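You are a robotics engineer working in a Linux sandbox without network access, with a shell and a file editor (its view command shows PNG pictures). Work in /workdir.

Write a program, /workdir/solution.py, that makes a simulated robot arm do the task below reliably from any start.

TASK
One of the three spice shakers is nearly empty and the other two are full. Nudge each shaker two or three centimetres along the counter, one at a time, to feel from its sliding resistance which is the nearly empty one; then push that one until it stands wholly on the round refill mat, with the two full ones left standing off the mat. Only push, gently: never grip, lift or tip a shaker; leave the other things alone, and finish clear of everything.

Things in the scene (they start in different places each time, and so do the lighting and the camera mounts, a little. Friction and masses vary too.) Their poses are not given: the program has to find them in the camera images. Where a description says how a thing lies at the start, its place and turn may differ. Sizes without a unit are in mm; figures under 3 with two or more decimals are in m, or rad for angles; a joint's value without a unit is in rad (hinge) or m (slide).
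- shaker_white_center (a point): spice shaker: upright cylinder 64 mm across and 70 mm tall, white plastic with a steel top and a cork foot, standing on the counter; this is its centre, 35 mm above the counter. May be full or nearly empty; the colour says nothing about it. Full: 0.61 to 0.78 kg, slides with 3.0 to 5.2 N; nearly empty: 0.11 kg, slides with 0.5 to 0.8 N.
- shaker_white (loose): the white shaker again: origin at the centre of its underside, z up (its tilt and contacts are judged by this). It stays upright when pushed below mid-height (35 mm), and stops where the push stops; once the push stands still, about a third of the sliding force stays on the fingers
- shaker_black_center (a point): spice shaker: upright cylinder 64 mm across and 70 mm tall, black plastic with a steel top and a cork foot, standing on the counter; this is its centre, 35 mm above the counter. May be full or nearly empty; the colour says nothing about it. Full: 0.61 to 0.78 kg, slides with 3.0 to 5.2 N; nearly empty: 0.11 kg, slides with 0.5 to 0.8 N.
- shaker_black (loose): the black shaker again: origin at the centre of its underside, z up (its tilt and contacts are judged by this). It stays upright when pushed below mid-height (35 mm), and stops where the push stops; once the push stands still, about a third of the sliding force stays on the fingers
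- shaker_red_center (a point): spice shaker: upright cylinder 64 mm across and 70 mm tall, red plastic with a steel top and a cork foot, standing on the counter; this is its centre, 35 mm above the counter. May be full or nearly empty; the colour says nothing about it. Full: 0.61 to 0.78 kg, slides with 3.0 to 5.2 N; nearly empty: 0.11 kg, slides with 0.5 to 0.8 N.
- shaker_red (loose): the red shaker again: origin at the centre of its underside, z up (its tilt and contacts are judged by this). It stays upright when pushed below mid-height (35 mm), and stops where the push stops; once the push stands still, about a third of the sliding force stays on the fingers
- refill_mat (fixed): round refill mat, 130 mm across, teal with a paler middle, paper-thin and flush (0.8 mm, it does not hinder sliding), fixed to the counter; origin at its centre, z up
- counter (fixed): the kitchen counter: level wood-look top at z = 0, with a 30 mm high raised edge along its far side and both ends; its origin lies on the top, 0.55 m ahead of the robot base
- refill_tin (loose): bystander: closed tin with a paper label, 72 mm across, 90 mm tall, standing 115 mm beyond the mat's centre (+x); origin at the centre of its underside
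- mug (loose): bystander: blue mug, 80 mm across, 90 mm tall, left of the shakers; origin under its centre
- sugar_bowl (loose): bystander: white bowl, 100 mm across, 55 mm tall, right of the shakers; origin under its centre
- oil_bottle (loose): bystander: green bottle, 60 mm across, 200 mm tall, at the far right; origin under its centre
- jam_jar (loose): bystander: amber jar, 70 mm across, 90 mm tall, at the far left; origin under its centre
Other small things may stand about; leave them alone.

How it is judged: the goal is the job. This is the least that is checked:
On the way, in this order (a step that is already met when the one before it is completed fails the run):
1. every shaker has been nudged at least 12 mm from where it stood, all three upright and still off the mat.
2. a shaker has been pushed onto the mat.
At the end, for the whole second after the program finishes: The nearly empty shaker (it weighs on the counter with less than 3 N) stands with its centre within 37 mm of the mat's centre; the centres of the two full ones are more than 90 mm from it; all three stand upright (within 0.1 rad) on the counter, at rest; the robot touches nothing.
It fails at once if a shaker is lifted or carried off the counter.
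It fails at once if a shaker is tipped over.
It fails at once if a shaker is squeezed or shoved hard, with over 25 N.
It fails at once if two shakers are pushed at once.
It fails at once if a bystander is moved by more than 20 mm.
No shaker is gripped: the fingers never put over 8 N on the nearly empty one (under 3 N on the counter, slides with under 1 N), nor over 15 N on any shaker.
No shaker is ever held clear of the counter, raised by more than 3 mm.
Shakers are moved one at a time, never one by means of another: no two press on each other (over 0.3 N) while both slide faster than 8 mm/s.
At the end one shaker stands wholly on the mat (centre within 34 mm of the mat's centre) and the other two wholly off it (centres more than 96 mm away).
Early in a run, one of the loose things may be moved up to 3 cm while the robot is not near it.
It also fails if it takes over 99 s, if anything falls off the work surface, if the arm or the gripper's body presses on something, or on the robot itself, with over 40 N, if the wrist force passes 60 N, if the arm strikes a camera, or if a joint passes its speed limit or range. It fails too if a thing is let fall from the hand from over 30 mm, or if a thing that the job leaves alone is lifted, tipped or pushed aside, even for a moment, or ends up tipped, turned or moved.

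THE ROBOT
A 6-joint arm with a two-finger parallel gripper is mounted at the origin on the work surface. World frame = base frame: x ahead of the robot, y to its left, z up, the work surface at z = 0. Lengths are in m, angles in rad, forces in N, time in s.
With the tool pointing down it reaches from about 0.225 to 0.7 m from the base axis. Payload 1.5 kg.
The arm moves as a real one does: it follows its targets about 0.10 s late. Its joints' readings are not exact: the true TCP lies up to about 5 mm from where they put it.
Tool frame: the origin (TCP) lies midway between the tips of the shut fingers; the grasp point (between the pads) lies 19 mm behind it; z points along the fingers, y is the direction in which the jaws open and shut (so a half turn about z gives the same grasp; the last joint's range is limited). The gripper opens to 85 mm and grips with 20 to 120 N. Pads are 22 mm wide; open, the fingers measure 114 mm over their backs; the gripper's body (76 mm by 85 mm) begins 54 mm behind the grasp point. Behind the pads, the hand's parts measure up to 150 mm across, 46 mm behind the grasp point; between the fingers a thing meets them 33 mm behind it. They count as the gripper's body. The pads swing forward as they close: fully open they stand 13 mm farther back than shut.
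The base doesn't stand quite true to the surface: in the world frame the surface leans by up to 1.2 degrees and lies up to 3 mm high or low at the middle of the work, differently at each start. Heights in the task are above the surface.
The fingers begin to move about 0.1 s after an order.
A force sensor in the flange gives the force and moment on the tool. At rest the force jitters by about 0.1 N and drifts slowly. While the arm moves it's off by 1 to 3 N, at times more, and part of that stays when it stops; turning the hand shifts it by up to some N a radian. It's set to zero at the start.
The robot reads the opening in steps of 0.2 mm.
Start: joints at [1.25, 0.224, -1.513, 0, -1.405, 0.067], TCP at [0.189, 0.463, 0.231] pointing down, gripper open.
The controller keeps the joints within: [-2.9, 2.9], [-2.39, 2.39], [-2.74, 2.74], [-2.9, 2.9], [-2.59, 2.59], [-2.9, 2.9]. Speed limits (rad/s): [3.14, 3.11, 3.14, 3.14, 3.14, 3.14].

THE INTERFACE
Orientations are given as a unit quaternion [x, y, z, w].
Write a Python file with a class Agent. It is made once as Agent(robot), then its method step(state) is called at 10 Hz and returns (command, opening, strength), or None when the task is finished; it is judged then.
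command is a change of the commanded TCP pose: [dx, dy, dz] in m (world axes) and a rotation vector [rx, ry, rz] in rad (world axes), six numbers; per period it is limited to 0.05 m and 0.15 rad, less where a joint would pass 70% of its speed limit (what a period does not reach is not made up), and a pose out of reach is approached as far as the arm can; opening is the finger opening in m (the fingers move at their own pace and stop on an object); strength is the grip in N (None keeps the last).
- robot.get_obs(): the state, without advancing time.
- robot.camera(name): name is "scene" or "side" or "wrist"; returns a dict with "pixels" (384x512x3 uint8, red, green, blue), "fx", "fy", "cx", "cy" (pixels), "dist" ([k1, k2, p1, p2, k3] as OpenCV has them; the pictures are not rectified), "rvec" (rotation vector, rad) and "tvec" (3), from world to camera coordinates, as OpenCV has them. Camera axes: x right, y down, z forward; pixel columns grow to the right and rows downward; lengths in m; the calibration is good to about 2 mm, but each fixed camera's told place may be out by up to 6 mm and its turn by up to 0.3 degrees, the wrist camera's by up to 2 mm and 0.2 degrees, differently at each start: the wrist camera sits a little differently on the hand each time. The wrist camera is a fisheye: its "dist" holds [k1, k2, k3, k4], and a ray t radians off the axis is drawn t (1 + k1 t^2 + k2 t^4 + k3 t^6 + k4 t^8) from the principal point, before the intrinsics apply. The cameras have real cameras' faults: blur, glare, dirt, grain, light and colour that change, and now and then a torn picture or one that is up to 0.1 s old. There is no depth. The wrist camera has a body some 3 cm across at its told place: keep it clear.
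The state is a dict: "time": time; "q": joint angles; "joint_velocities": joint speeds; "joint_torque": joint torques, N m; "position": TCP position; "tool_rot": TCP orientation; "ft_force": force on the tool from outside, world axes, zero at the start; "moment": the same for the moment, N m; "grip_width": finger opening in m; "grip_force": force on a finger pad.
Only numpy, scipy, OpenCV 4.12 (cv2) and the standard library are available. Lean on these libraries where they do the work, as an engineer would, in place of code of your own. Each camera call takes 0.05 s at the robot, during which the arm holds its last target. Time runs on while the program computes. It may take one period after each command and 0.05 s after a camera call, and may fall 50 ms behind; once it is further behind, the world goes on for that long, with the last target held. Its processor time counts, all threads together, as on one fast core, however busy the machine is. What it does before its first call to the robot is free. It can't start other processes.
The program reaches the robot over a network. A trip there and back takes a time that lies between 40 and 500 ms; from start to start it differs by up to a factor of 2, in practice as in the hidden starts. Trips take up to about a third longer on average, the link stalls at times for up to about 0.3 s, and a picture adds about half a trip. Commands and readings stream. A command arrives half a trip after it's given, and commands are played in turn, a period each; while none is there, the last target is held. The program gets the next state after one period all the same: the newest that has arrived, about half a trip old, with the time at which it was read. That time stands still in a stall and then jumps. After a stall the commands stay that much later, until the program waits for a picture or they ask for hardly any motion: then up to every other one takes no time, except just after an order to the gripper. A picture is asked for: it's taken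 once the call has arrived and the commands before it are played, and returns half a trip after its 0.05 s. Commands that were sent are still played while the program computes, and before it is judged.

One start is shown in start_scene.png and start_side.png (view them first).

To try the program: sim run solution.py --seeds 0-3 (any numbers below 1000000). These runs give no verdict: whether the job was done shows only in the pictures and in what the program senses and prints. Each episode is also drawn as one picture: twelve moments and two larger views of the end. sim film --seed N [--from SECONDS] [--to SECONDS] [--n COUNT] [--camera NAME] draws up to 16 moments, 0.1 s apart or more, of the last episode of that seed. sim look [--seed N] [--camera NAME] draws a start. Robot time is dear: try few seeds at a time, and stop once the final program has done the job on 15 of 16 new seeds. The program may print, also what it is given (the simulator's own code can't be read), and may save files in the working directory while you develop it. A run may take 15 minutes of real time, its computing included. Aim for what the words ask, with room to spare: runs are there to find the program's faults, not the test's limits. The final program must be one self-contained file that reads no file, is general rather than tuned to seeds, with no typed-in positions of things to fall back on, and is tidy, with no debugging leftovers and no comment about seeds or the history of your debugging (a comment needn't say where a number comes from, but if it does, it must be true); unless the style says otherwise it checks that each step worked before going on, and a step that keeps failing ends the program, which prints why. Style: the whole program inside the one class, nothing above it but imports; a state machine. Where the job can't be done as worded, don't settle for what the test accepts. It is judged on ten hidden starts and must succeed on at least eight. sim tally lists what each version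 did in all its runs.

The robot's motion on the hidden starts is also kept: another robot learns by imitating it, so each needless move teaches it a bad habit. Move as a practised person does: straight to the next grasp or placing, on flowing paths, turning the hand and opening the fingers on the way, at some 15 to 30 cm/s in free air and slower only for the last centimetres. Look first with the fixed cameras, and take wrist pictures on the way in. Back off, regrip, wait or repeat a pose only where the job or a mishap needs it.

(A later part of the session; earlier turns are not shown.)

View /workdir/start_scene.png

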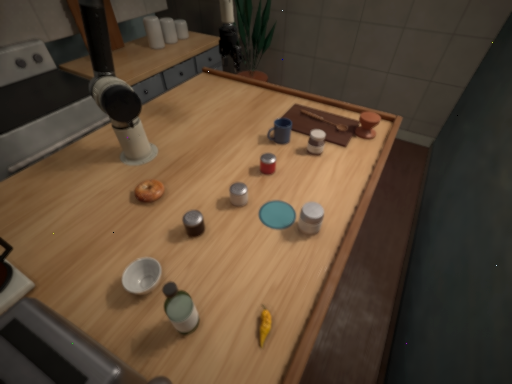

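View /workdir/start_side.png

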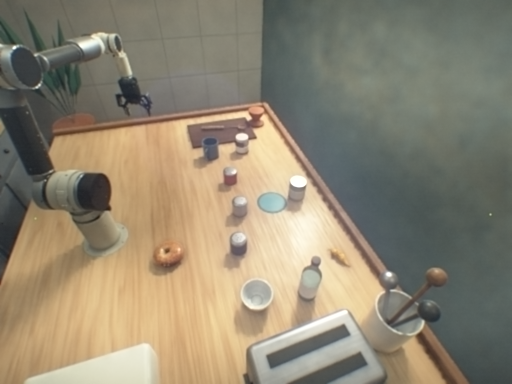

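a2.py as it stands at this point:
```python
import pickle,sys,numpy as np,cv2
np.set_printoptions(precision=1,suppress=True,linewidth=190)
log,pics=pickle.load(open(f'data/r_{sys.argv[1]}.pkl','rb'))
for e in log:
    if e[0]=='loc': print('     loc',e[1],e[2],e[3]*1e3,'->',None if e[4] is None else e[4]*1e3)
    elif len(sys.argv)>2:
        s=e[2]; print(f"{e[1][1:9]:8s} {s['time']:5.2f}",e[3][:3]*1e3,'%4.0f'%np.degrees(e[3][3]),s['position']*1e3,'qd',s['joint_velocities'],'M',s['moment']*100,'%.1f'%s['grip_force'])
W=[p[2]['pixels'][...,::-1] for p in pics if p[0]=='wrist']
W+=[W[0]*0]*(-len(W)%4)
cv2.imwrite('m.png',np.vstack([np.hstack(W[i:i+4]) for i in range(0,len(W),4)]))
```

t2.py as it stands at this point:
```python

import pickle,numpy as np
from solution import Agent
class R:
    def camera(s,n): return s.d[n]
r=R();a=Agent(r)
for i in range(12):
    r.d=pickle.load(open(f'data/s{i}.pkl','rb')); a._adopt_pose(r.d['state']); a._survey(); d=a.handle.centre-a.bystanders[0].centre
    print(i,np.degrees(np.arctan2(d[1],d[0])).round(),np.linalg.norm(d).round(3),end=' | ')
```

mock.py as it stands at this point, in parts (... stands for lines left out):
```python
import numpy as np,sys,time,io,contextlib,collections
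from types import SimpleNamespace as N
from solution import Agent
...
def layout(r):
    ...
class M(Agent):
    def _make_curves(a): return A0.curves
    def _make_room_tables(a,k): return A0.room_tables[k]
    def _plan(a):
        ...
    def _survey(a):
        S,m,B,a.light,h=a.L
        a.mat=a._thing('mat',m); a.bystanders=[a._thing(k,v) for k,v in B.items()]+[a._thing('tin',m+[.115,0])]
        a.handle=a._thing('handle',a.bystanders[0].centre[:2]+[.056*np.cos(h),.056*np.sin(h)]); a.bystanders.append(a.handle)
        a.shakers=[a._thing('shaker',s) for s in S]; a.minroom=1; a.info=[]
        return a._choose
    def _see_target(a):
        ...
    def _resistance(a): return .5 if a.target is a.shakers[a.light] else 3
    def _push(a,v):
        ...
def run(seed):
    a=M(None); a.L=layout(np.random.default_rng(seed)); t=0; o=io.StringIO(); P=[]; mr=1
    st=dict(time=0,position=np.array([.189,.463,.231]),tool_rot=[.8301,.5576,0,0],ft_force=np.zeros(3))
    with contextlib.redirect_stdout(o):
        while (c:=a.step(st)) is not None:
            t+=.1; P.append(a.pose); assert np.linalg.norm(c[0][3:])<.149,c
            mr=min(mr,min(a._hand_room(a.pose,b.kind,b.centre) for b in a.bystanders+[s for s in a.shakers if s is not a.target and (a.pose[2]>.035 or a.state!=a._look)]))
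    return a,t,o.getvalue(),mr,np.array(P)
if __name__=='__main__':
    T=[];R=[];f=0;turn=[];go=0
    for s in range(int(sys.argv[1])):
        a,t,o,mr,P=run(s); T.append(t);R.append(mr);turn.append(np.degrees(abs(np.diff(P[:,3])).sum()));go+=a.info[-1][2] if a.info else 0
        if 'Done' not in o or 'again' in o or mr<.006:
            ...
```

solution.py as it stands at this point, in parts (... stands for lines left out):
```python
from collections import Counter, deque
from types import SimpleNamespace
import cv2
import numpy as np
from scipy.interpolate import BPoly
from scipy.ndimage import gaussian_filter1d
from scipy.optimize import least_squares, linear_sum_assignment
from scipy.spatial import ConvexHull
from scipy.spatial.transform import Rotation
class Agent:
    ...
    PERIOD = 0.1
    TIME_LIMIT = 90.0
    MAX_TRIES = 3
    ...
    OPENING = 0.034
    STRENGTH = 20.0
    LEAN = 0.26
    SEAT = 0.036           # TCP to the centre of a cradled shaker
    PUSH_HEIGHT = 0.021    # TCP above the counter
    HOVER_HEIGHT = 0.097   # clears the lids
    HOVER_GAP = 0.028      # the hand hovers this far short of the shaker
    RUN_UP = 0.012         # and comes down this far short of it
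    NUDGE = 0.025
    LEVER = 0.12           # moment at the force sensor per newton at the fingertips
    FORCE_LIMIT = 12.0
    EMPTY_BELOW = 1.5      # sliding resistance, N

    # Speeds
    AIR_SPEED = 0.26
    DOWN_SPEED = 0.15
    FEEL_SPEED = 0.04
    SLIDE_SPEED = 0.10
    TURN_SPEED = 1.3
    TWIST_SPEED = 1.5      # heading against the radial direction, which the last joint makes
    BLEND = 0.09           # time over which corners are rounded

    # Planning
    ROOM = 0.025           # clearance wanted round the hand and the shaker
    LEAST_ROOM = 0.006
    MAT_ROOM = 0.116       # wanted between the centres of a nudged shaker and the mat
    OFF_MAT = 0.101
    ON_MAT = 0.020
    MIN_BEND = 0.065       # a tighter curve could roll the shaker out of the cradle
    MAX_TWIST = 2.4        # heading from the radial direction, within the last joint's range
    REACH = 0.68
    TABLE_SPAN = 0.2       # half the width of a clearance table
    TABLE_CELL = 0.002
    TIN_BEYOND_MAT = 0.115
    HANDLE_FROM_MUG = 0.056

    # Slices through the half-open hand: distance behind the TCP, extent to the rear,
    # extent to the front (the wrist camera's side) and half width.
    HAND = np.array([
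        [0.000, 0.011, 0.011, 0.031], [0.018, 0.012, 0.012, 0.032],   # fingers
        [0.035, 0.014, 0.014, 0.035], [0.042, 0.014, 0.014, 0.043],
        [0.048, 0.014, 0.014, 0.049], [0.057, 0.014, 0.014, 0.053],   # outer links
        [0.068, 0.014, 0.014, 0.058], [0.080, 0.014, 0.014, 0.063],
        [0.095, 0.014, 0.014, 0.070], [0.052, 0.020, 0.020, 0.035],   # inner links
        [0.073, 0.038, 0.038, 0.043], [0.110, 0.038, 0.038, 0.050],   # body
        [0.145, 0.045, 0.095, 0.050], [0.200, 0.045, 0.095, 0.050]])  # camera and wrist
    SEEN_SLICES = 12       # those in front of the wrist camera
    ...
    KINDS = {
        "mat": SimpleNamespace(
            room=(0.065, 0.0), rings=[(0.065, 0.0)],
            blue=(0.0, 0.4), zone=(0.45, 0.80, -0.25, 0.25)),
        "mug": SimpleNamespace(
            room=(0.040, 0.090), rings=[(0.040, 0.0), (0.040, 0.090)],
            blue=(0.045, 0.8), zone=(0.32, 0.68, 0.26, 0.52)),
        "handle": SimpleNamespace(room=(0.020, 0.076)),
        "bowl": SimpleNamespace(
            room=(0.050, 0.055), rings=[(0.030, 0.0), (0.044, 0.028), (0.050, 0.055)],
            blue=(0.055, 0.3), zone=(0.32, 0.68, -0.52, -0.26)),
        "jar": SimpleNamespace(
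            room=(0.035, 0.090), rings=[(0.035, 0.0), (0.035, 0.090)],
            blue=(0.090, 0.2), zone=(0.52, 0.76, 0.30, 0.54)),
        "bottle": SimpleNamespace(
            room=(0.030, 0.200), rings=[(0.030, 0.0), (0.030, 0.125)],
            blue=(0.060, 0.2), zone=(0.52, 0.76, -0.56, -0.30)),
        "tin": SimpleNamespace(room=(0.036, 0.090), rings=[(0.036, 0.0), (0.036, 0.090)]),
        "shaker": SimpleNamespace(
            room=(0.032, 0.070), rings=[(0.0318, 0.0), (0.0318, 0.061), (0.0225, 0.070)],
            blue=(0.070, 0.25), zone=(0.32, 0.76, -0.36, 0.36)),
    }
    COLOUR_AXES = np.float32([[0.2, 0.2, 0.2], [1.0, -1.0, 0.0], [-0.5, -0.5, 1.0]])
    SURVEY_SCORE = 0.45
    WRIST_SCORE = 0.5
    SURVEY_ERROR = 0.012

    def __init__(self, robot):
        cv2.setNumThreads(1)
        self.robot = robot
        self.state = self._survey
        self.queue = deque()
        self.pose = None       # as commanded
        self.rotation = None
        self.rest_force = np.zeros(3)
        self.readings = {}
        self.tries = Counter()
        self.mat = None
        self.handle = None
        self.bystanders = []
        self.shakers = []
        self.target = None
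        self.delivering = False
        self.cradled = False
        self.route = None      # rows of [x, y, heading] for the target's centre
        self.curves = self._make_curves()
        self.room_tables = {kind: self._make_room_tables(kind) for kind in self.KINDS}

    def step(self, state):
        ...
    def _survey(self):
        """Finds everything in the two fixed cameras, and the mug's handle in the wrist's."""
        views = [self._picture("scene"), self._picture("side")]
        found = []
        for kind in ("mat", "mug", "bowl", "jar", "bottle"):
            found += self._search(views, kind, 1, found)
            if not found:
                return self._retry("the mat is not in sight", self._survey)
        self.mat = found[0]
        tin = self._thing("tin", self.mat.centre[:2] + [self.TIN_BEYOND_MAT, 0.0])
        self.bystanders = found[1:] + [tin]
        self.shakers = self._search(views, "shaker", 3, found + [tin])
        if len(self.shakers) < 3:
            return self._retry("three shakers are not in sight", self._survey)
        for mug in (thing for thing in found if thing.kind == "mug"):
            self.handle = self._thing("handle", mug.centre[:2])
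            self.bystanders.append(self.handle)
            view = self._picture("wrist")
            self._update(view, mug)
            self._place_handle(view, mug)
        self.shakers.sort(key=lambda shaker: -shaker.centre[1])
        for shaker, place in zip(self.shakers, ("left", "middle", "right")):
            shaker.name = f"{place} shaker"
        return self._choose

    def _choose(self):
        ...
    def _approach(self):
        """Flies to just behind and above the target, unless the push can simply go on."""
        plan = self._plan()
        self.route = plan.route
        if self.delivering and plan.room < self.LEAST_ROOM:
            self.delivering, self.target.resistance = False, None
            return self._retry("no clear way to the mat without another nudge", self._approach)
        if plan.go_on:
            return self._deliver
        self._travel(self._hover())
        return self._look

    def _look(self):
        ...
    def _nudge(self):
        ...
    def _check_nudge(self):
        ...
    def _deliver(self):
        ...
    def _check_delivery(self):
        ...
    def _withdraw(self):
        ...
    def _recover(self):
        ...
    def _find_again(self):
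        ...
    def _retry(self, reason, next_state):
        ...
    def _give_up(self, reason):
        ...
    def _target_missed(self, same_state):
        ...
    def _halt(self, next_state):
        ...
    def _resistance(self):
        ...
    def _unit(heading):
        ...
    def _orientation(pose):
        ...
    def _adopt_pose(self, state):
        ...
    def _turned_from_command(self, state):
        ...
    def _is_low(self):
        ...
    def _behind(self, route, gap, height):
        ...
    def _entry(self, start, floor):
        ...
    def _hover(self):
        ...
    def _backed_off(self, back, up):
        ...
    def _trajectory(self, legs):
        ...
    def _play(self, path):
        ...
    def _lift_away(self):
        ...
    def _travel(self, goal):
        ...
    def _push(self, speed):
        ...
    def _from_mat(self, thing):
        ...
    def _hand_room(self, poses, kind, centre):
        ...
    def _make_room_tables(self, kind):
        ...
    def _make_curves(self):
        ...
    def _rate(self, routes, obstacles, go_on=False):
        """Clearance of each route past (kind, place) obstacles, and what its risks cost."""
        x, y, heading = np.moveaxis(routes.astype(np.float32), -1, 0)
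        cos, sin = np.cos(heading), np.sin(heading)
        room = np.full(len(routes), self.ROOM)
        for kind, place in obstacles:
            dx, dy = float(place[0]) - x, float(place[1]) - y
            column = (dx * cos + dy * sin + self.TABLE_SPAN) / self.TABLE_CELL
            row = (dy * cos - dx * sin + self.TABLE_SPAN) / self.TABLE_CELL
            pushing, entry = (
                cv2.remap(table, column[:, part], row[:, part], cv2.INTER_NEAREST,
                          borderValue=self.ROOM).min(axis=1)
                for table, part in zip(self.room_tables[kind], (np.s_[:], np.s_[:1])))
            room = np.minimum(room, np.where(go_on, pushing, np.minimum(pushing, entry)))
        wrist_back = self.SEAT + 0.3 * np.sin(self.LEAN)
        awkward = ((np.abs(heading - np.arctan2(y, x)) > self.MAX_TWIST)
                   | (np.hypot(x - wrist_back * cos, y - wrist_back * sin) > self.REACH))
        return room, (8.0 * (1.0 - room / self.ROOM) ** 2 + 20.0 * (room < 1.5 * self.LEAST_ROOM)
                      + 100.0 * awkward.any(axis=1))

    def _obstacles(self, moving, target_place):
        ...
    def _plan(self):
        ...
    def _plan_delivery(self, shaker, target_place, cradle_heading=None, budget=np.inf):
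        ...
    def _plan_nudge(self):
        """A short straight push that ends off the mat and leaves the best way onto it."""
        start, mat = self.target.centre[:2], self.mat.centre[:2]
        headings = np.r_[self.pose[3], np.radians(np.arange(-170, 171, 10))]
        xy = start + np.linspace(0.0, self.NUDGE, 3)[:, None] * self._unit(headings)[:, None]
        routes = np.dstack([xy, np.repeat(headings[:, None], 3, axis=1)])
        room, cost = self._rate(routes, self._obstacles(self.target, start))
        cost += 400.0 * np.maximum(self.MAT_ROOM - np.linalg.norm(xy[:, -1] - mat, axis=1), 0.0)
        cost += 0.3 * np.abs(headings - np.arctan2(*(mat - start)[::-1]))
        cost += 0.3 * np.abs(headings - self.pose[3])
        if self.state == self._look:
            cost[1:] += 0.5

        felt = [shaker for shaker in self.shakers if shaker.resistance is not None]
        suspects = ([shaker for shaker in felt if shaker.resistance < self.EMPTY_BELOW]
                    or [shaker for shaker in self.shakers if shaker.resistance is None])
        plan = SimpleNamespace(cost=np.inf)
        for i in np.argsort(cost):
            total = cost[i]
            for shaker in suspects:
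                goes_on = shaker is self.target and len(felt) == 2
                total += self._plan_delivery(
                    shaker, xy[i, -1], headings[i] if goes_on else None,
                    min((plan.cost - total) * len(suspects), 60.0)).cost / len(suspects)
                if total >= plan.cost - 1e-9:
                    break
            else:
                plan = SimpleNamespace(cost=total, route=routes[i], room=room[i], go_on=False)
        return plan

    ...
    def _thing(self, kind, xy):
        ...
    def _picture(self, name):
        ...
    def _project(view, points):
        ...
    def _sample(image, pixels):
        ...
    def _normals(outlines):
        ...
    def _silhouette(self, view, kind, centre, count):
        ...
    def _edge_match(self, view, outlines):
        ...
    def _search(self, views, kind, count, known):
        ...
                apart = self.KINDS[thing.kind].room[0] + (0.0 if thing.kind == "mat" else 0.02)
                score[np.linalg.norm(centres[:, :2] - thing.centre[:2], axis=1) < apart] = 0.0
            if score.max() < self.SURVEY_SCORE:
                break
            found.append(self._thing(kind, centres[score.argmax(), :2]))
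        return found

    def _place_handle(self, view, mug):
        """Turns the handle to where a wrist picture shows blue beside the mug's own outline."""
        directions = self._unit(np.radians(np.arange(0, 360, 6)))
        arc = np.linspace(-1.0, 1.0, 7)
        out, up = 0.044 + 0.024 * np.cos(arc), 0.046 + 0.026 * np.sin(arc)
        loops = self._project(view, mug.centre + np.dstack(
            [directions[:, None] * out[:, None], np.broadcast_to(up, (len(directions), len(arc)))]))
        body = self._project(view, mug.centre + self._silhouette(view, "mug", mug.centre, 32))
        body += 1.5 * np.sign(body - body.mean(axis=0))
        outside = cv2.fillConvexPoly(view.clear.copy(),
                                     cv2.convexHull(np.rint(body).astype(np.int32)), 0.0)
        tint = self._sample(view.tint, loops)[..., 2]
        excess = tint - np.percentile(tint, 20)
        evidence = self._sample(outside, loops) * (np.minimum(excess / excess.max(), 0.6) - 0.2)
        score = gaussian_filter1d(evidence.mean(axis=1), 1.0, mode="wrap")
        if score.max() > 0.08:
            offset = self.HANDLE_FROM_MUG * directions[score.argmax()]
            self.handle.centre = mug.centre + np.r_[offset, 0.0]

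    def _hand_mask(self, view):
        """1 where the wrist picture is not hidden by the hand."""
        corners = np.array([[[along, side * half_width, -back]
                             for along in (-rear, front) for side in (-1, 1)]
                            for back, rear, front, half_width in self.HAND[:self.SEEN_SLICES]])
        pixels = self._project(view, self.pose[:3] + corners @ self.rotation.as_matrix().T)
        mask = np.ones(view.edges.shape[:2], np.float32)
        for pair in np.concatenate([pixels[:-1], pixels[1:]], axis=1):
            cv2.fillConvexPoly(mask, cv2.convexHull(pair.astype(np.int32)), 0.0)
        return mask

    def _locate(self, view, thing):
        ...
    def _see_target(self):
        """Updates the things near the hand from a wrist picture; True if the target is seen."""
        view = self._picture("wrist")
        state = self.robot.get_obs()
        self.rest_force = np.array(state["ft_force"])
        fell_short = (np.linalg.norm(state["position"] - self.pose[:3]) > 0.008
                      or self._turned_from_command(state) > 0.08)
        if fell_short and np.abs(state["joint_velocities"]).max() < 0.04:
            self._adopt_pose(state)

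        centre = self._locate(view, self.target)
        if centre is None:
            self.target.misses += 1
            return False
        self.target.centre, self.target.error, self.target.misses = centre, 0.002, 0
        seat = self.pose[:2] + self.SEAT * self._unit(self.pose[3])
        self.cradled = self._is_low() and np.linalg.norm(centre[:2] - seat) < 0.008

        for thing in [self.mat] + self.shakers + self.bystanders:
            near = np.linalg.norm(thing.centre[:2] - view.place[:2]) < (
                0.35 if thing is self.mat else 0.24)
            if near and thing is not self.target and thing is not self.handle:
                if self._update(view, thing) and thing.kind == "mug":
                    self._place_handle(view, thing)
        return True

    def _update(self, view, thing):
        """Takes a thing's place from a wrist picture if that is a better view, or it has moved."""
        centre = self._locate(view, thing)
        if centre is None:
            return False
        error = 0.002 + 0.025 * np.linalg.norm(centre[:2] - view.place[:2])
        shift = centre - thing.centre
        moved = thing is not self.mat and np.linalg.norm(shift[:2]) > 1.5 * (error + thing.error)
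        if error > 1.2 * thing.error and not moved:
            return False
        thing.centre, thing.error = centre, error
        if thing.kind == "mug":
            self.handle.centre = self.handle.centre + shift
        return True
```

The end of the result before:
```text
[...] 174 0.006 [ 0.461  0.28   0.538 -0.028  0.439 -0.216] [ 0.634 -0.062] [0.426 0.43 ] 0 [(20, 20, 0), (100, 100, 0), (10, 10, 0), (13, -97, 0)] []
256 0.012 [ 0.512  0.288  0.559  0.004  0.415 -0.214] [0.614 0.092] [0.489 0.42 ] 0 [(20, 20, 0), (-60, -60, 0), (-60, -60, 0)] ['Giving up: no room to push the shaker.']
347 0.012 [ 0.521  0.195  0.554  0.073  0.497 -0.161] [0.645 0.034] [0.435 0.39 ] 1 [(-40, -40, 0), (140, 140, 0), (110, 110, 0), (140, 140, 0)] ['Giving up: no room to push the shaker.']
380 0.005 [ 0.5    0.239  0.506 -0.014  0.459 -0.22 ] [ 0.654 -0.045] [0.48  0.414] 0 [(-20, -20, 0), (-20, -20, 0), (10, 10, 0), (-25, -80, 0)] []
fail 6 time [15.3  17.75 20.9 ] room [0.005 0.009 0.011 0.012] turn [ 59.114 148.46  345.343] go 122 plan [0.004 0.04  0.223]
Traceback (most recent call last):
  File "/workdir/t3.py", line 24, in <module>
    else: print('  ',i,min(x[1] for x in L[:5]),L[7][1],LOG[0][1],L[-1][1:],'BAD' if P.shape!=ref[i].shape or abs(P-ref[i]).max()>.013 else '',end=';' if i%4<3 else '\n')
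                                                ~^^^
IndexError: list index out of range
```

```bash
cd /workdir; python3 - <<'E'
s=open('solution.py').read()
def rep(a,b):
    global s
    assert s.count(a)==1,a
    s=s.replace(a,b)
rep("SURVEY_SCORE = 0.45","SURVEY_SCORE = 0.35")
rep('''        if score.max() > 0.08:
''','''        if score.max() > 0.7 * self.handle_evidence:
            self.handle_evidence = max(self.handle_evidence, score.max())
''')
rep('''        self.handle = None
''','''        self.handle = None
        self.handle_evidence = 0.015
''')
rep('''        return room, (8.0 * (1.0 - room / self.ROOM) ** 2 + 20.0 * (room < 1.5 * self.LEAST_ROOM)
                      + 100.0 * awkward.any(axis=1))
''','''        return room, (8.0 * (1.0 - room / self.ROOM) ** 2 + 10.0 * (room < 1.5 * self.LEAST_ROOM)
                      + 20.0 * (room < self.LEAST_ROOM) + 200.0 * awkward.any(axis=1))
''')
rep('''        cost += 400.0 *''','''        cost += 100.0 * (room < self.LEAST_ROOM)
        cost += 400.0 *''')
open('solution.py','w').write(s)
E
python3 mock.py 400 > mock.txt 2>&1 &
cat solution.py hook.txt > dev.py; sim run dev.py --seeds 2-6 | grep -v "plan _approach"; wait; cat mock.txt
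```

```text
seed 2: ran (19.1 s, 0.17 s of it while the program computed)
  peaks (forces smoothed over 0.04 s; joint_speed as a share of its limit): {'wrist_N': 5.43, 'joint_speed': 0.67}
  printed:
       plan _look -40>-40 room 25
    The left shaker slid 23 mm with 3.2 N and stands 352 mm from the mat's centre.
       plan _look -40>-40 room 25
    The middle shaker slid 23 mm with 3.2 N and stands 191 mm from the mat's centre.
       plan _look 40>40 room 25
    The right shaker slid 24 mm with 0.4 N and stands 124 mm from the mat's centre.
    The right shaker is the nearly empty one.
    Done: the right shaker stands 2 mm from the mat's centre.
    data/r_93ebc12d.pkl
seed 3: ran (22.54 s, 0.11 s of it while the program computed)
  peaks (forces smoothed over 0.04 s; joint_speed as a share of its limit): {'wrist_N': 3.59, 'joint_speed': 0.68}
  printed:
       plan _look 68>68 room 25
    The left shaker slid 24 mm with 0.4 N and stands 195 mm from the mat's centre.
       plan _look 20>20 room 25
    The middle shaker slid 23 mm with 2.5 N and stands 151 mm from the mat's centre.
       plan _look 50>50 room 25
    The right shaker slid 24 mm with 2.8 N and stands 149 mm from the mat's centre.
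    The left shaker is the nearly empty one.
       plan _look -56>-56 room 25
    Done: the left shaker stands 2 mm from the mat's centre.
    data/r_cd74e004.pkl
seed 4: ran (22.71 s, 0.15 s of it while the program computed)
  peaks (forces smoothed over 0.04 s; joint_speed as a share of its limit): {'wrist_N': 2.44, 'joint_speed': 0.68}
  printed:
       plan _look -30>-30 room 25
    The left shaker slid 26 mm with 3.1 N and stands 220 mm from the mat's centre.
       plan _look -30>-30 room 25
    The middle shaker slid 27 mm with 0.4 N and stands 224 mm from the mat's centre.
       plan _look 20>20 room 25
    The right shaker slid 27 mm with 2.8 N and stands 303 mm from the mat's centre.
    The middle shaker is the nearly empty one.
       plan _look 18>18 room 25
    Done: the middle shaker stands 6 mm from the mat's centre.
    data/r_c1d25bde.pkl
seed 5: ran (28.55 s, 0.63 s of it while the program computed)
  peaks (forces smoothed over 0.04 s; joint_speed as a share of its limit): {'wrist_N': 5.19, 'joint_speed': 0.53}
  printed:
       plan _look 160>160 room 18
    The left shaker slid 26 mm with 0.6 N and stands 293 mm from the mat's centre.
       plan _look 60>60 room 25
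    The middle shaker slid 25 mm with 3.1 N and stands 120 mm from the mat's centre.
       plan _look 60>60 room 25
    The right shaker slid 26 mm with 3.4 N and stands 226 mm from the mat's centre.
    The left shaker is the nearly empty one.
    Trying again: no clear way to the mat without another nudge.
       plan _look 160>160 room 11
    The left shaker slid 26 mm with 0.6 N and stands 317 mm from the mat's centre.
    The left shaker is the nearly empty one.
    Trying again: no clear way to the mat without another nudge.
       plan _look 130>130 room 12
    The left shaker slid 25 mm with 0.7 N and stands 342 mm from the mat's centre.
    The left shaker is the nearly empty one.
    Trying again: no clear way to the mat without another nudge.
       plan _look 110>110 room 9
    The left shaker slid 26 mm with 0.6 N and stands 365 mm from the mat's centre.
    The left shaker is the nearly empty one.
    Giving up: no clear way to the mat without another nudge.
    data/r_c02d9a3b.pkl
seed 6: ran (22.56 s, 0.27 s of it while the program computed)
  peaks (forces smoothed over 0.04 s; joint_speed as a share of its limit): {'wrist_N': 2.17, 'joint_speed': 0.28}
  printed:
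       plan _look -30>-30 room 25
    The left shaker slid 24 mm with 3.1 N and stands 243 mm from the mat's centre.
       plan _look -30>-30 room 25
    The middle shaker slid 24 mm with 0.5 N and stands 229 mm from the mat's centre.
       plan _look -30>-30 room 25
    The right shaker slid 25 mm with 2.8 N and stands 338 mm from the mat's centre.
    The middle shaker is the nearly empty one.
       plan _look -1>-1 room 25
    Done: the middle shaker stands 4 mm from the mat's centre.
    data/r_ab529f47.pkl
seed 2 drawn, picture: /workdir/pics/film_21_2.png
seed 3 drawn, picture: /workdir/pics/film_21_3.png
seed 4 drawn, picture: /workdir/pics/film_21_4.png
seed 5 drawn, picture: /workdir/pics/film_21_5.png
seed 6 drawn, picture: /workdir/pics/film_21_6.png
5 run
39 0.010 [ 0.486  0.285  0.525 -0.059  0.535 -0.226] [ 0.618 -0.005] [0.513 0.41 ] 0 [(160, 160, 0), (130, 130, 0), (70, 70, 0), (140, 140, 0), (120, 120, 0), (-50, -50, 0)] ['Giving up: no clear way to the mat without another nudge.']
54 0.012 [ 0.53   0.279  0.426  0.039  0.506 -0.138] [ 0.602 -0.076] [0.455 0.392] 0 [(10, 10, 0), (10, 10, 0), (-60, -60, 0), (110, 110, 0), (100, 100, 0)] ['Giving up: no room to push the shaker.']
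56 0.009 [ 0.546  0.25   0.458  0.059  0.416 -0.162] [ 0.663 -0.045] [0.477 0.356] 0 [(68, 68, 0), (20, 20, 0), (20, 20, 0), (70, 70, 0), (60, 60, 0), (110, 110, 0)] ['Giving up: no clear way to the mat without another nudge.']
68 0.009 [ 0.462  0.209  0.5    0.086  0.433 -0.254] [ 0.633 -0.041] [0.485 0.338] 0 [(160, 160, 0), (0, 0, 0), (0, 0, 0), (150, 150, 0), (-30, -30, 0), (150, 150, 0)] ['Giving up: no clear way to the mat without another nudge.']
124 0.006 [ 0.503  0.233  0.399 -0.069  0.551 -0.23 ] [ 0.635 -0.03 ] [0.456 0.367] 0 [(10, 10, 0), (10, 10, 0), (20, 20, 0), (2, -83, 0)] []
174 0.006 [ 0.461  0.28   0.538 -0.028  0.439 -0.216] [ 0.634 -0.062] [0.426 0.43 ] 0 [(20, 20, 0), (100, 100, 0), (10, 10, 0), (13, -97, 0)] []
256 0.008 [ 0.512  0.288  0.559  0.004  0.415 -0.214] [0.614 0.092] [0.489 0.42 ] 0 [(20, 20, 0), (-60, -60, 0), (-60, -60, 0), (10, 10, 0), (-10, -10, 0), (-52, -97, 0)] ['Trying again: no clear way to the mat without another nudge.']
347 0.012 [ 0.521  0.195  0.554  0.073  0.497 -0.161] [0.645 0.034] [0.435 0.39 ] 1 [(-40, -40, 0), (140, 140, 0), (110, 110, 0), (140, 140, 0), (140, 140, 0)] ['Giving up: no room to push the shaker.']
380 0.005 [ 0.5    0.239  0.506 -0.014  0.459 -0.22 ] [ 0.654 -0.045] [0.48  0.414] 0 [(-20, -20, 0), (-20, -20, 0), (10, 10, 0), (-25, -80, 0)] []
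fail 5 time [15.3   17.8   21.005] room [0.005 0.009 0.011 0.012] turn [ 59.114 150.58  345.343] go 122 plan [0.004 0.045 0.207]
```

```bash
cd /workdir; cat > a3.py <<'E'
import pickle,sys,numpy as np
np.set_printoptions(precision=2,suppress=True,linewidth=190)
for f in sys.argv[1:]:
    log,pics=pickle.load(open(f'data/r_{f}.pkl','rb')); S=[e for e in log if e[0]=='st']
    qd=np.array([e[2]['joint_velocities'] for e in S]); k=abs(qd).max(1).argmax()
    print(f,'max qd',abs(qd).max(0),'at',S[k][2]['time'],S[k][1],S[k][3],S[k][2]['q'],'max pad',max(e[2]['grip_force'] for e in S))
E
python3 a3.py 93ebc12d cd74e004 c1d25bde c02d9a3b;  python3 a2.py c02d9a3b | head -40; python3 -c "
import pickle,numpy as np
np.set_printoptions(precision=3,suppress=True)
log,pics=pickle.load(open('data/r_c02d9a3b.pkl','rb'))
for i in (4,5,9): print(i,pics[i][5])"
```

View /workdir/m.png

```text
93ebc12d max qd [0.75 0.55 0.48 0.63 0.57 2.12] at 10.575 _look [ 0.47 -0.1   0.12  0.28  0.26] [ 0.   -0.01 -2.06 -0.02 -0.83  0.05] max pad 1.985937631689012
cd74e004 max qd [0.76 0.69 0.76 0.66 0.7  2.13] at 14.5417 _look [ 0.46  0.08  0.1  -0.4   0.26] [ 0.16  0.05 -2.08 -0.1  -0.76  0.33] max pad 1.3654570165090263
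c1d25bde max qd [0.88 0.49 0.6  0.65 0.52 2.13] at 10.5667 _look [ 0.43 -0.2   0.1   0.15  0.26] [-0.18 -0.   -2.11  0.01 -0.78 -0.03] max pad 0.9077100735157728
c02d9a3b max qd [0.57 0.68 0.76 0.24 0.52 1.67] at 1.5667 _look [0.36 0.36 0.16 2.16 0.14] [ 0.92  0.21 -1.64  0.08 -1.23 -0.99] max pad 1.8679537391290069
     loc 2 mug [452. 428.   0.] -> [460.6 406.8   1.6]
     loc 3 left shaker [446. 288.   0.] -> [447.8 284.3   4.1]
     loc 3 mat [642.  98.   0.] -> None
     loc 3 middle shaker [512.  90.   0.] -> [509.3  85.4  -0.7]
     loc 3 mug [460.6 406.8   1.6] -> [454.5 413.9   5.9]
     loc 3 jar [640. 390.   0.] -> None
     loc 4 left shaker [424.3 292.9   4.1] -> [423.7 293.3   5.7]
     loc 4 mat [642.  98.   0.] -> None
     loc 4 middle shaker [509.3  85.4  -0.7] -> [509.7  88.9   0.3]
     loc 4 mug [454.5 413.9   5.9] -> [455.8 412.6   7.7]
     loc 5 middle shaker [509.7  88.9   0.3] -> [511.4  91.3  -0.2]
     loc 5 mat [642.  98.   0.] -> [644.4 103.9   2.3]
     loc 5 left shaker [423.7 293.3   5.7] -> [425.  296.8   2.1]
     loc 5 right shaker [ 554. -138.    0.] -> None
     loc 6 middle shaker [523.9 112.9  -0.2] -> [525.  112.3   2.1]
     loc 6 mat [644.4 103.9   2.3] -> [644.6 103.2   2.4]
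     loc 6 left shaker [423.7 293.3   5.7] -> [423.2 299.1   5.6]
     loc 7 right shaker [ 554. -138.    0.] -> [ 556.9 -132.7   -4.1]
     loc 7 mat [644.6 103.2   2.4] -> [644.3 103.6   6.2]
     loc 8 right shaker [ 569.4 -111.1   -4.1] -> [ 569.9 -110.6   -1.6]
     loc 8 mat [644.6 103.2   2.4] -> [644.1 102.2   6. ]
     loc 8 middle shaker [525.  112.3   2.1] -> [524.7 117.9   0.4]
     loc 9 left shaker [423.7 293.3   5.7] -> [422.5 293.8   3.9]
     loc 9 mat [644.6 103.2   2.4] -> None
     loc 9 middle shaker [525.  112.3   2.1] -> None
     loc 9 mug [455.8 412.6   7.7] -> [455.  413.6   6.2]
     loc 9 jar [640. 390.   0.] -> None
     loc 10 left shaker [399.1 302.3   3.9] -> [398.3 302.7   6.2]
     loc 10 mat [644.6 103.2   2.4] -> None
     loc 10 middle shaker [525.  112.3   2.1] -> [524.1 110.9   0.5]
     loc 10 mug [455.  413.6   6.2] -> [456.  412.4   7.5]
     loc 11 left shaker [398.3 302.7   6.2] -> [398.3 303.6   3.8]
     loc 11 mat [644.6 103.2   2.4] -> None
     loc 11 middle shaker [525.  112.3   2.1] -> None
     loc 11 mug [456.  412.4   7.5] -> [456.1 413.5   6.3]
     loc 12 left shaker [382.2 322.8   3.8] -> [382.6 323.4   6.3]
     loc 12 mat [644.6 103.2   2.4] -> None
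     loc 12 mug [456.1 413.5   6.3] -> [456.7 412.1   7.5]
     loc 13 left shaker [382.6 323.4   6.3] -> [382.4 324.3   3.4]
     loc 13 mat [644.6 103.2   2.4] -> None
4 [('mat', array([0.642, 0.098, 0.   ])), ('shaker', array([0.424, 0.293, 0.004])), ('shaker', array([ 0.509,  0.085, -0.001])), ('shaker', array([ 0.554, -0.138,  0.   ])), ('mug', array([0.455, 0.414, 0.006])), ('bowl', array([ 0.422, -0.376,  0.   ])), ('jar', array([0.64, 0.39, 0.  ])), ('bottle', array([ 0.658, -0.458,  0.   ])), ('tin', array([0.757, 0.098, 0.   ])), ('handle', array([0.432, 0.363, 0.006]))]
5 [('mat', array([0.642, 0.098, 0.   ])), ('shaker', array([0.424, 0.293, 0.006])), ('shaker', array([0.51 , 0.089, 0.   ])), ('shaker', array([ 0.554, -0.138,  0.   ])), ('mug', array([0.456, 0.413, 0.008])), ('bowl', array([ 0.422, -0.376,  0.   ])), ('jar', array([0.64, 0.39, 0.  ])), ('bottle', array([ 0.658, -0.458,  0.   ])), ('tin', array([0.757, 0.098, 0.   ])), ('handle', array([0.433, 0.361, 0.008]))]
9 [('mat', array([0.645, 0.103, 0.002])), ('shaker', array([0.424, 0.293, 0.006])), ('shaker', array([0.525, 0.112, 0.002])), ('shaker', array([ 0.57 , -0.111, -0.002])), ('mug', array([0.456, 0.413, 0.008])), ('bowl', array([ 0.422, -0.376,  0.   ])), ('jar', array([0.64, 0.39, 0.  ])), ('bottle', array([ 0.658, -0.458,  0.   ])), ('tin', array([0.757, 0.098, 0.   ])), ('handle', array([0.433, 0.361, 0.008]))]
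```

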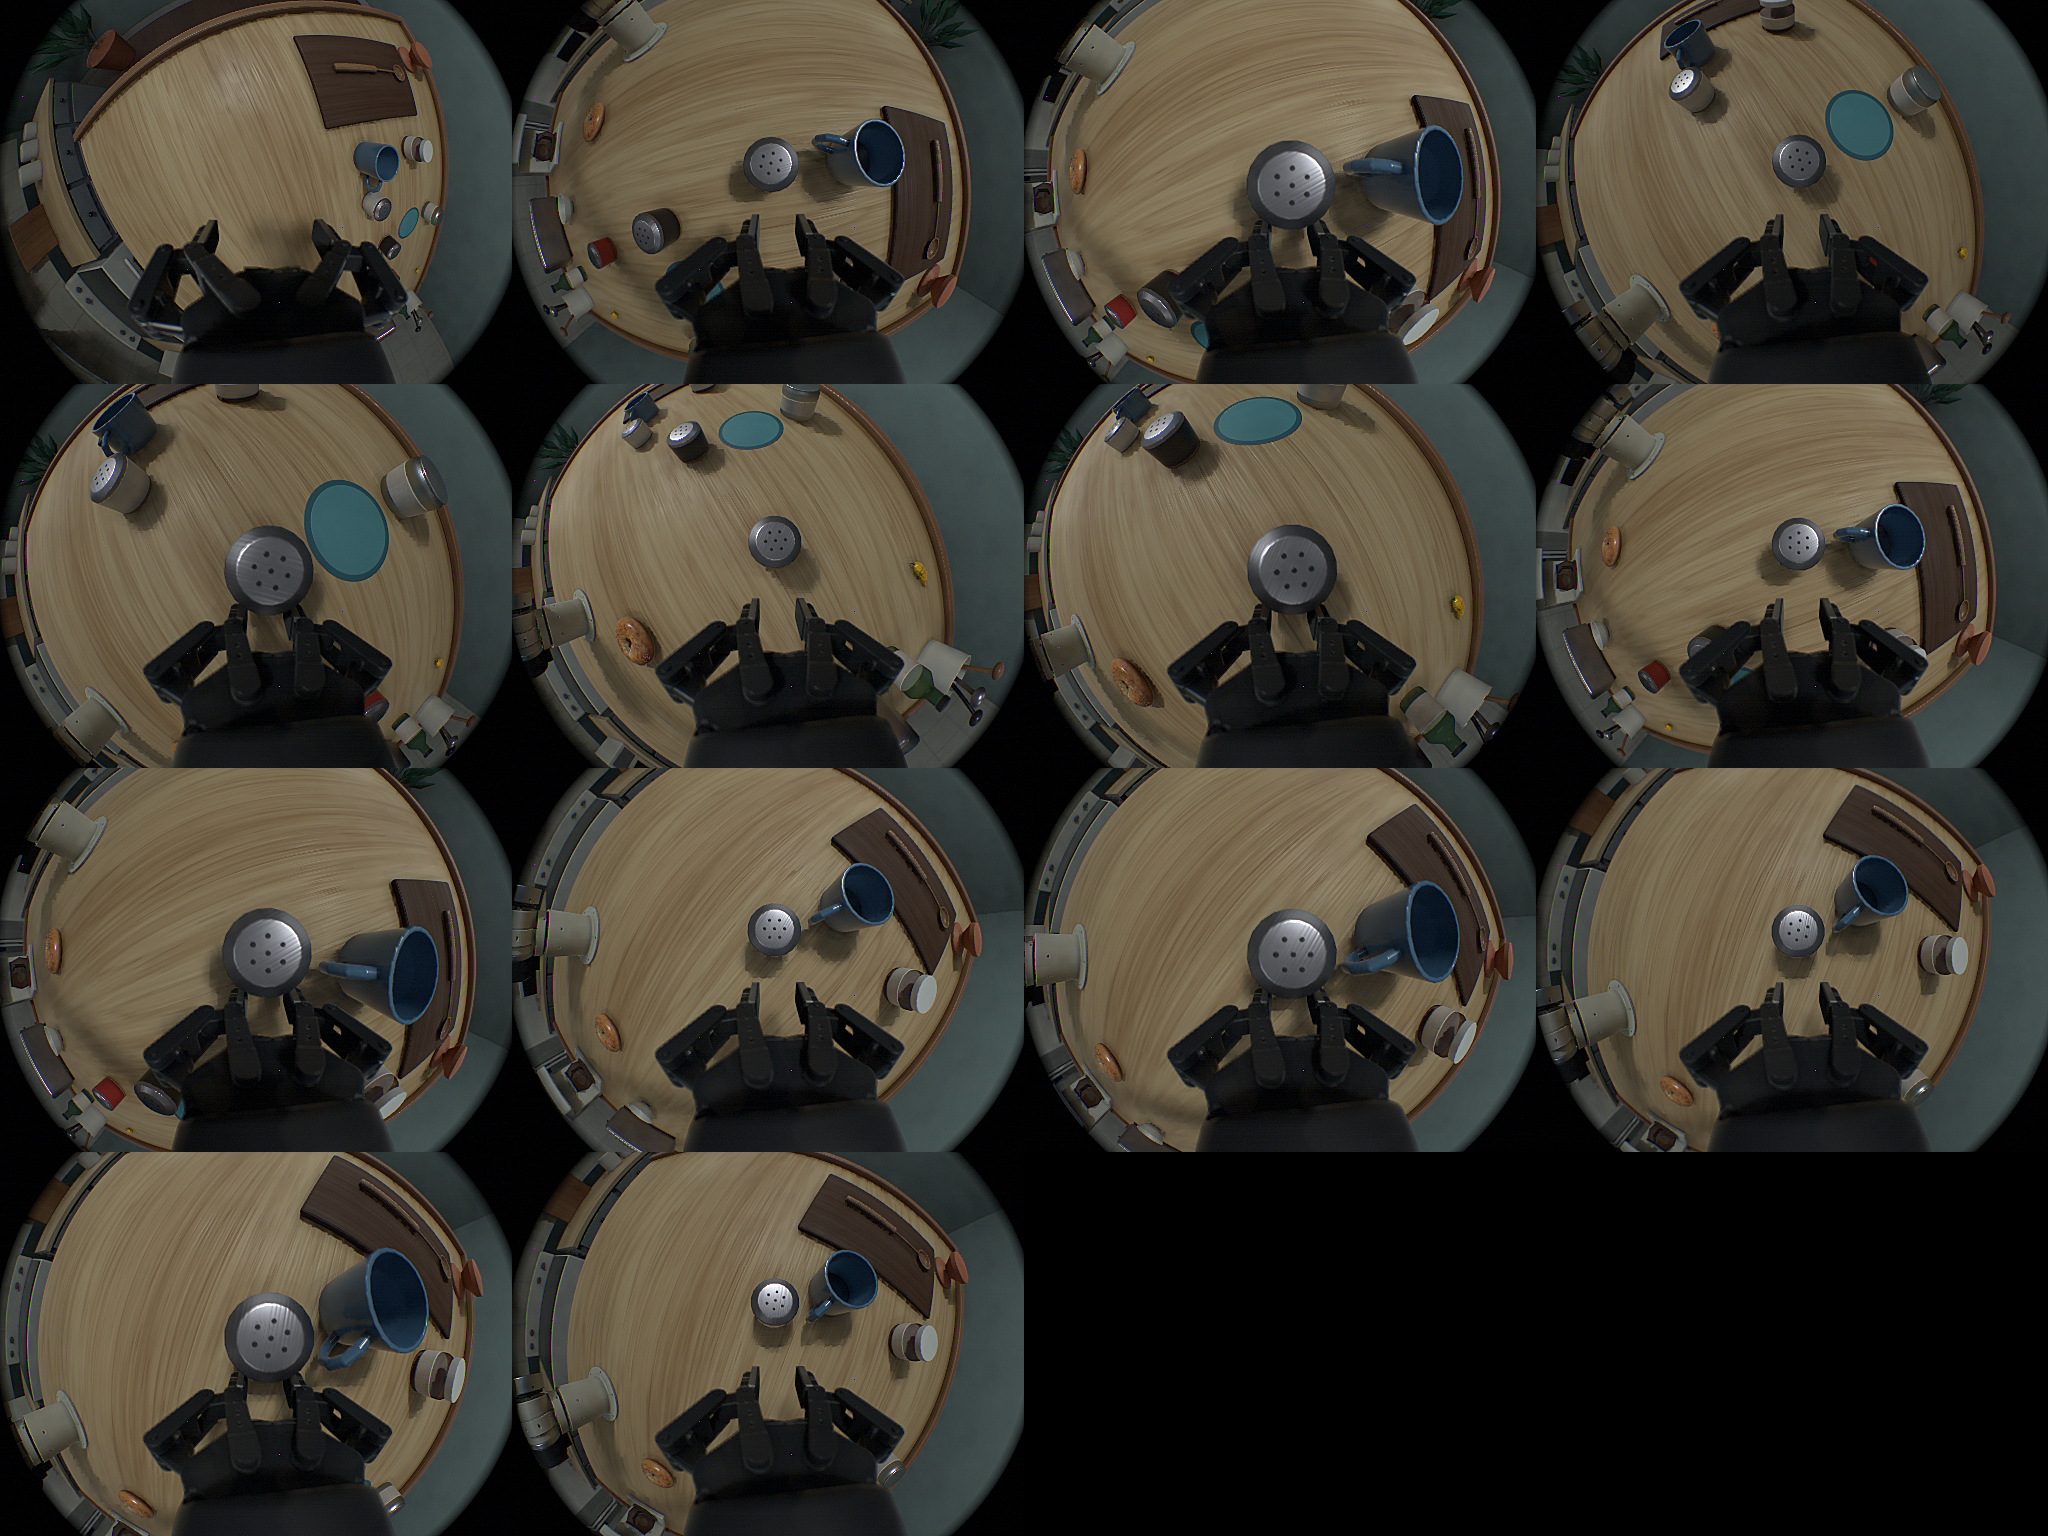

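```bash
cd /workdir; cat > a4.py <<'E'
import pickle,numpy as np,cv2
from solution import Agent
class R:
    def camera(s,n): return s.c
r=R();a=Agent(r);ims=[]
for f,k in (('c02d9a3b',10),('c02d9a3b',12),('c02d9a3b',14),('38736812',4),('c1d25bde',4),('5ebb4c5e',3),('93ebc12d',3),('93ebc12d',4)):
    log,pics=pickle.load(open(f'data/r_{f}.pkl','rb')); n,_,r.c,o,pose,th=pics[k]; a._adopt_pose(o); th=dict(th)
    v=a._picture('wrist'); mug=a._thing('mug',th['mug'][:2]); mug.centre=th['mug']; c=a._locate(v,mug)
    if c is not None: mug.centre=c
    a.handle=a._thing('handle',th['handle'][:2]); a.handle_evidence=0; a._place_handle(v,mug); d=a.handle.centre-mug.centre; d[2]=0; d/=np.linalg.norm(d)
    d0=th['handle']-th['mug']; print(f,k,np.degrees(np.arctan2(d[1],d[0])).round(),np.degrees(np.arctan2(d0[1],d0[0])).round(),round(a.handle_evidence,2))
    im=cv2.resize(r.c['pixels'][...,::-1],None,fx=4,fy=4,interpolation=cv2.INTER_CUBIC); im=cv2.convertScaleAbs(im,alpha=1.3)
    P=lambda p:(a._project(v,np.array(p))*4+1.5).round().astype(np.int32)
    cv2.polylines(im,[P(mug.centre+a._silhouette(v,'mug',mug.centre,40))],True,(0,255,0))
    for rr in (.04,.05,.06,.07,.08):
        cv2.polylines(im,[P([mug.centre+d*rr+[0,0,z] for z in np.arange(.02,.081,.01)])],False,(0,255,255))
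    for z in (.02,.04,.06,.08):
        cv2.polylines(im,[P([mug.centre+d*rr+[0,0,z] for rr in np.arange(.04,.081,.01)])],False,(0,0,255))
    u,w=P([mug.centre+d*.04+[0,0,.05]])[0]; ims.append(im[w-200:w+200,u-200:u+200])
cv2.imwrite('m.png',np.vstack([np.hstack(ims[i:i+4]) for i in (0,4)]))
E
python3 a4.py
```

View /workdir/m.png

```text
c02d9a3b 10 -114.0 -114.0 0.07
c02d9a3b 12 -114.0 -114.0 0.21
c02d9a3b 14 -114.0 -114.0 0.26
38736812 4 -138.0 -138.0 0
c1d25bde 4 -150.0 -132.0 0.2
5ebb4c5e 3 -150.0 -138.0 0.03
93ebc12d 3 -114.0 -120.0 0.32
93ebc12d 4 -18.0 -114.0 0.28
```

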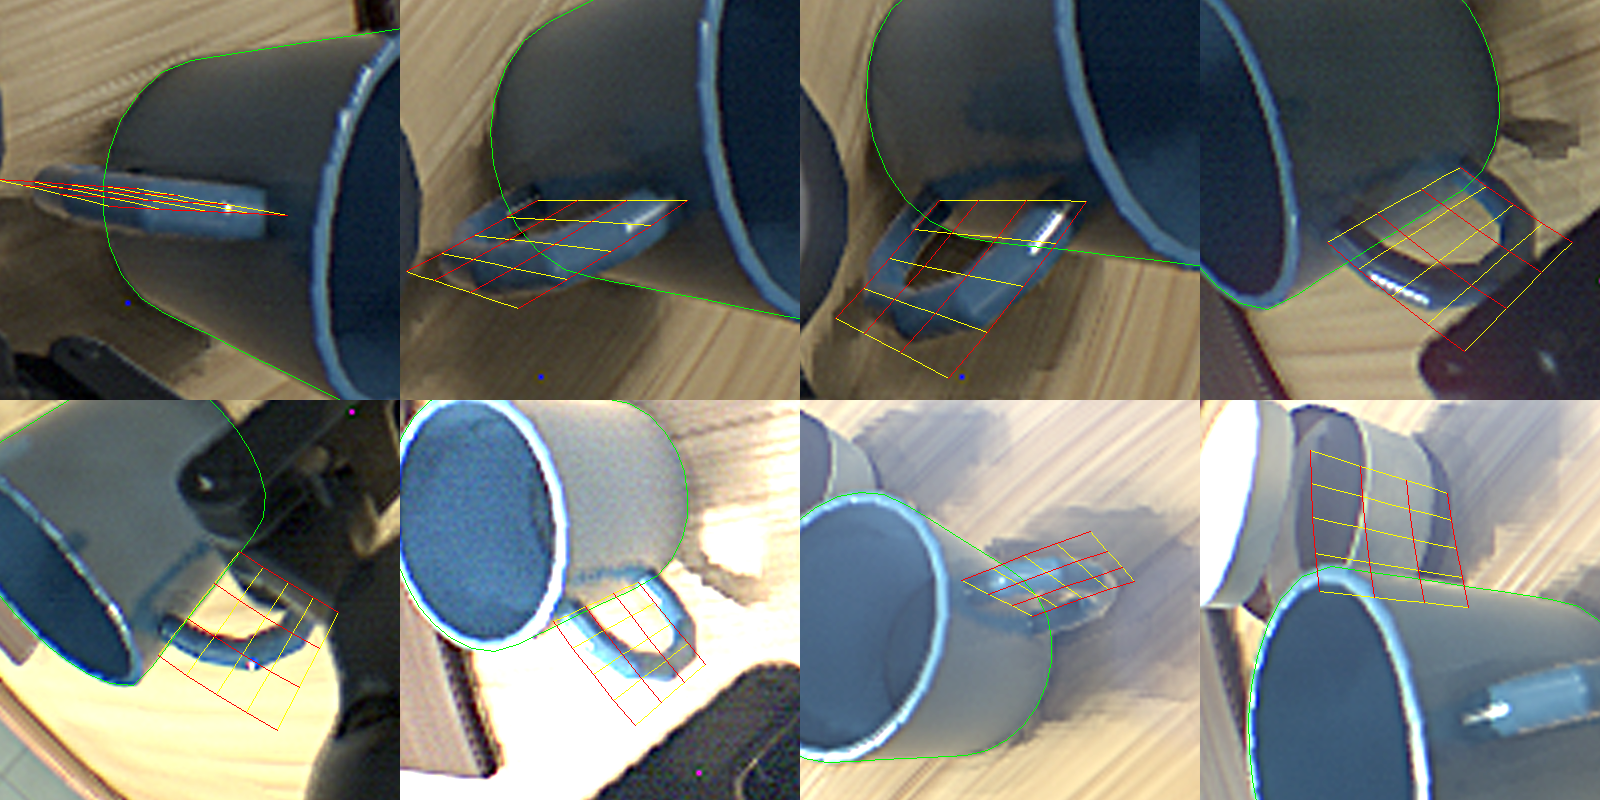

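```bash
cd /workdir; python3 - <<'E'
s=open('solution.py').read()
def rep(a,b):
    global s
    assert s.count(a)==1,a
    s=s.replace(a,b)
def between(a,b,new):
    global s
    i=s.index(a); j=s.index(b,i); s=s[:i]+new+s[j:]
rep("TWIST_SPEED = 1.5 ","TWIST_SPEED = 1.25")
rep("    HANDLE_FROM_MUG = 0.056\n",'    HANDLE = {"handle top": 0.056, "handle tip": 0.068}    # distances from the mug\'s axis\n')
rep('''        "handle": SimpleNamespace(room=(0.020, 0.076)),
''','''        "handle top": SimpleNamespace(room=(0.009, 0.073)),
        "handle tip": SimpleNamespace(room=(0.009, 0.058)),
''')
rep('''    NUDGE = 0.025
''','''    NUDGE = 0.025
    SHIFTS = (0.03, 0.06, 0.09)    # pushes that bring a hemmed-in shaker into the open
''')
rep('''        self.handle = None
        self.handle_evidence = 0.015
''','''        self.handle = []
''')
rep('''        self.delivering = False
''','''        self.delivering = False
        self.nudge_lengths = (self.NUDGE,)
''')
between('            self.handle = self._thing("handle"',"        self.shakers.sort",'''            view = self._picture("wrist")
            self._update(view, mug)
            self.handle = self._find_handle(view, mug)
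            self.bystanders += self.handle
''')
rep('''            self.delivering, self.target.resistance = False, None
            return self._retry("no clear way to the mat without another nudge", self._approach)
''','''            self.delivering, self.nudge_lengths = False, self.SHIFTS
            self.target.resistance = None
            return self._retry("no clear way to the mat from where it stands", self._approach)
''')
between("        headings = np.r_[self.pose[3], np.radians(np.arange(-170","        room, cost = self._rate",'''        headings, lengths = (grid.ravel() for grid in np.meshgrid(
            np.r_[self.pose[3], np.radians(np.arange(-170, 171, 10))], self.nudge_lengths))
        slid = np.linspace(0.0, lengths, 7, axis=1)
        xy = start + slid[..., None] * self._unit(headings)[:, None]
        routes = np.dstack([xy, np.broadcast_to(headings[:, None], slid.shape)])
''')
between("        cost += 0.3 * np.abs(headings - np.arctan2","        felt = [",'''        cost += 0.3 * (headings - np.arctan2(*(mat - start)[::-1])) ** 2
        cost += 0.15 * (headings - self.pose[3]) ** 2 + 10.0 * lengths
        if self.state == self._look:
            cost += 0.5 * (headings != self.pose[3])

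''')
rep('''    def _place_handle(self, view, mug):
        """Turns the handle to where a wrist picture shows blue beside the mug's own outline."""
        directions = self._unit(np.radians(np.arange(0, 360, 6)))
''','''    def _find_handle(self, view, mug):
        """The parts of the handle, where a wrist picture shows blue beside the mug's outline.

        Only the side that faces the robot and the shakers can be in the hand's way.
        """
        directions = self._unit(np.radians(np.arange(-210, -59, 5)))
''')
between("        score = gaussian_filter1d(evidence","    def _hand_mask",'''        direction = directions[gaussian_filter1d(evidence.mean(axis=1), 1.0).argmax()]
        parts = [self._thing(kind, distance * direction) for kind, distance in self.HANDLE.items()]
        for part in parts:
            part.centre += mug.centre
        return parts

''')
rep('''            if near and thing is not self.target and thing is not self.handle:
                if self._update(view, thing) and thing.kind == "mug":
                    self._place_handle(view, thing)
''','''            if near and thing is not self.target and thing.kind not in self.HANDLE:
                self._update(view, thing)
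''')
i=s.index("        centre = self._locate(view, thing)\n        if centre is None:\n            return False\n        error")
s=s[:i]+'''        centre = self._locate(view, thing)
        if centre is None:
            return
        error = 0.002 + 0.025 * np.linalg.norm(centre[:2] - view.place[:2])
        shift = centre - thing.centre
        moved = thing is not self.mat and np.linalg.norm(shift[:2]) > 1.5 * (error + thing.error)
        if moved or error <= 1.2 * thing.error:
            thing.centre, thing.error = centre, error
            for part in self.handle if thing.kind == "mug" else ():
                part.centre = part.centre + shift
'''
open('solution.py','w').write(s)
m=open('mock.py').read()
m=m.replace("a.handle=a._thing('handle',a.bystanders[0].centre[:2]+[.056*np.cos(h),.056*np.sin(h)]); a.bystanders.append(a.handle)","a.bystanders+=[a._thing(k,a.bystanders[0].centre[:2]+[d*np.cos(h),d*np.sin(h)]) for k,d in a.HANDLE.items()]")
m=m.replace("    a=M(None); a.L=layout(np.random.default_rng(seed));","    a=M(None); a.L=layout(np.random.default_rng(seed)) if seed else (np.array([[.448,.284],[.511,.091],[.557,-.133]]),np.array([.644,.103]),dict(mug=[.455,.414],bowl=[.42,-.376],jar=[.64,.39]),0,np.radians(-114));")
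m=m.replace("or mr<.006:","or mr<.006 or s==0:")
open('mock.py','w').write(m)
t=open('t2.py').read().replace("a.handle.centre","a.handle[0].centre"); open('t2.py','w').write(t)
E
python3 t2.py; echo; python3 mock.py 600
```

```text
0 -140.0 0.056 | 1 -135.0 0.056 | 2 -120.0 0.056 | 3 -125.0 0.056 | 4 -135.0 0.056 | 5 -115.0 0.056 | 6 -125.0 0.056 | 7 -115.0 0.056 | 8 -120.0 0.056 | 9 -170.0 0.056 | 10 -120.0 0.056 | 11 -170.0 0.056 | 
0 0.009 [ 0.448  0.284  0.511  0.091  0.557 -0.133] [0.644 0.103] [0.455 0.414] 0 [(20, 20, 0), (50, 50, 0), (60, 60, 0), (12, -78, 0)] []
54 0.008 [ 0.53   0.279  0.426  0.039  0.506 -0.138] [ 0.602 -0.076] [0.455 0.392] 0 [(10, 10, 0), (-20, -20, 0), (-60, -60, 0), (110, 110, 0), (100, 100, 0)] ['Giving up: no room to push the shaker.']
56 0.010 [ 0.546  0.25   0.458  0.059  0.416 -0.162] [ 0.663 -0.045] [0.477 0.356] 0 [(30, 30, 0), (-10, -10, 0), (10, 10, 0), (20, 20, 0), (110, 110, 0), (120, 120, 0)] ['Giving up: no clear way to the mat from where it stands.']
132 0.006 [ 0.414  0.253  0.517  0.079  0.532 -0.172] [0.649 0.089] [0.536 0.359] 0 [(0, 0, 0), (-50, -50, 0), (30, 30, 0), (-28, -53, 0)] []
347 0.012 [ 0.521  0.195  0.554  0.073  0.497 -0.161] [0.645 0.034] [0.435 0.39 ] 1 [(-40, -40, 0), (-10, -10, 0), (-130, -130, 0), (140, 140, 0), (80, 80, 0), (-17, -17, 0)] ['Trying again: the shaker is not clear of the mat.']
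441 0.006 [ 0.425  0.204  0.485  0.085  0.47  -0.248] [ 0.665 -0.08 ] [0.459 0.396] 0 [(10, 10, 0), (-10, -10, 0), (20, 20, 0), (-13, -83, 0)] []
521 0.007 [ 0.524  0.15   0.472 -0.069  0.532 -0.162] [ 0.595 -0.068] [0.461 0.41 ] 0 [(-30, -30, 0), (-70, -70, 0), (60, 60, 0), (-140, -140, 0), (-77, -77, 0)] ['Trying again: the shaker is not clear of the mat.']
fail 2 time [15.3 17.9 20.9] room [0.006 0.009 0.011 0.012] turn [107.68  177.605 356.73 ] go 184 plan [0.004 0.024 0.332]
```

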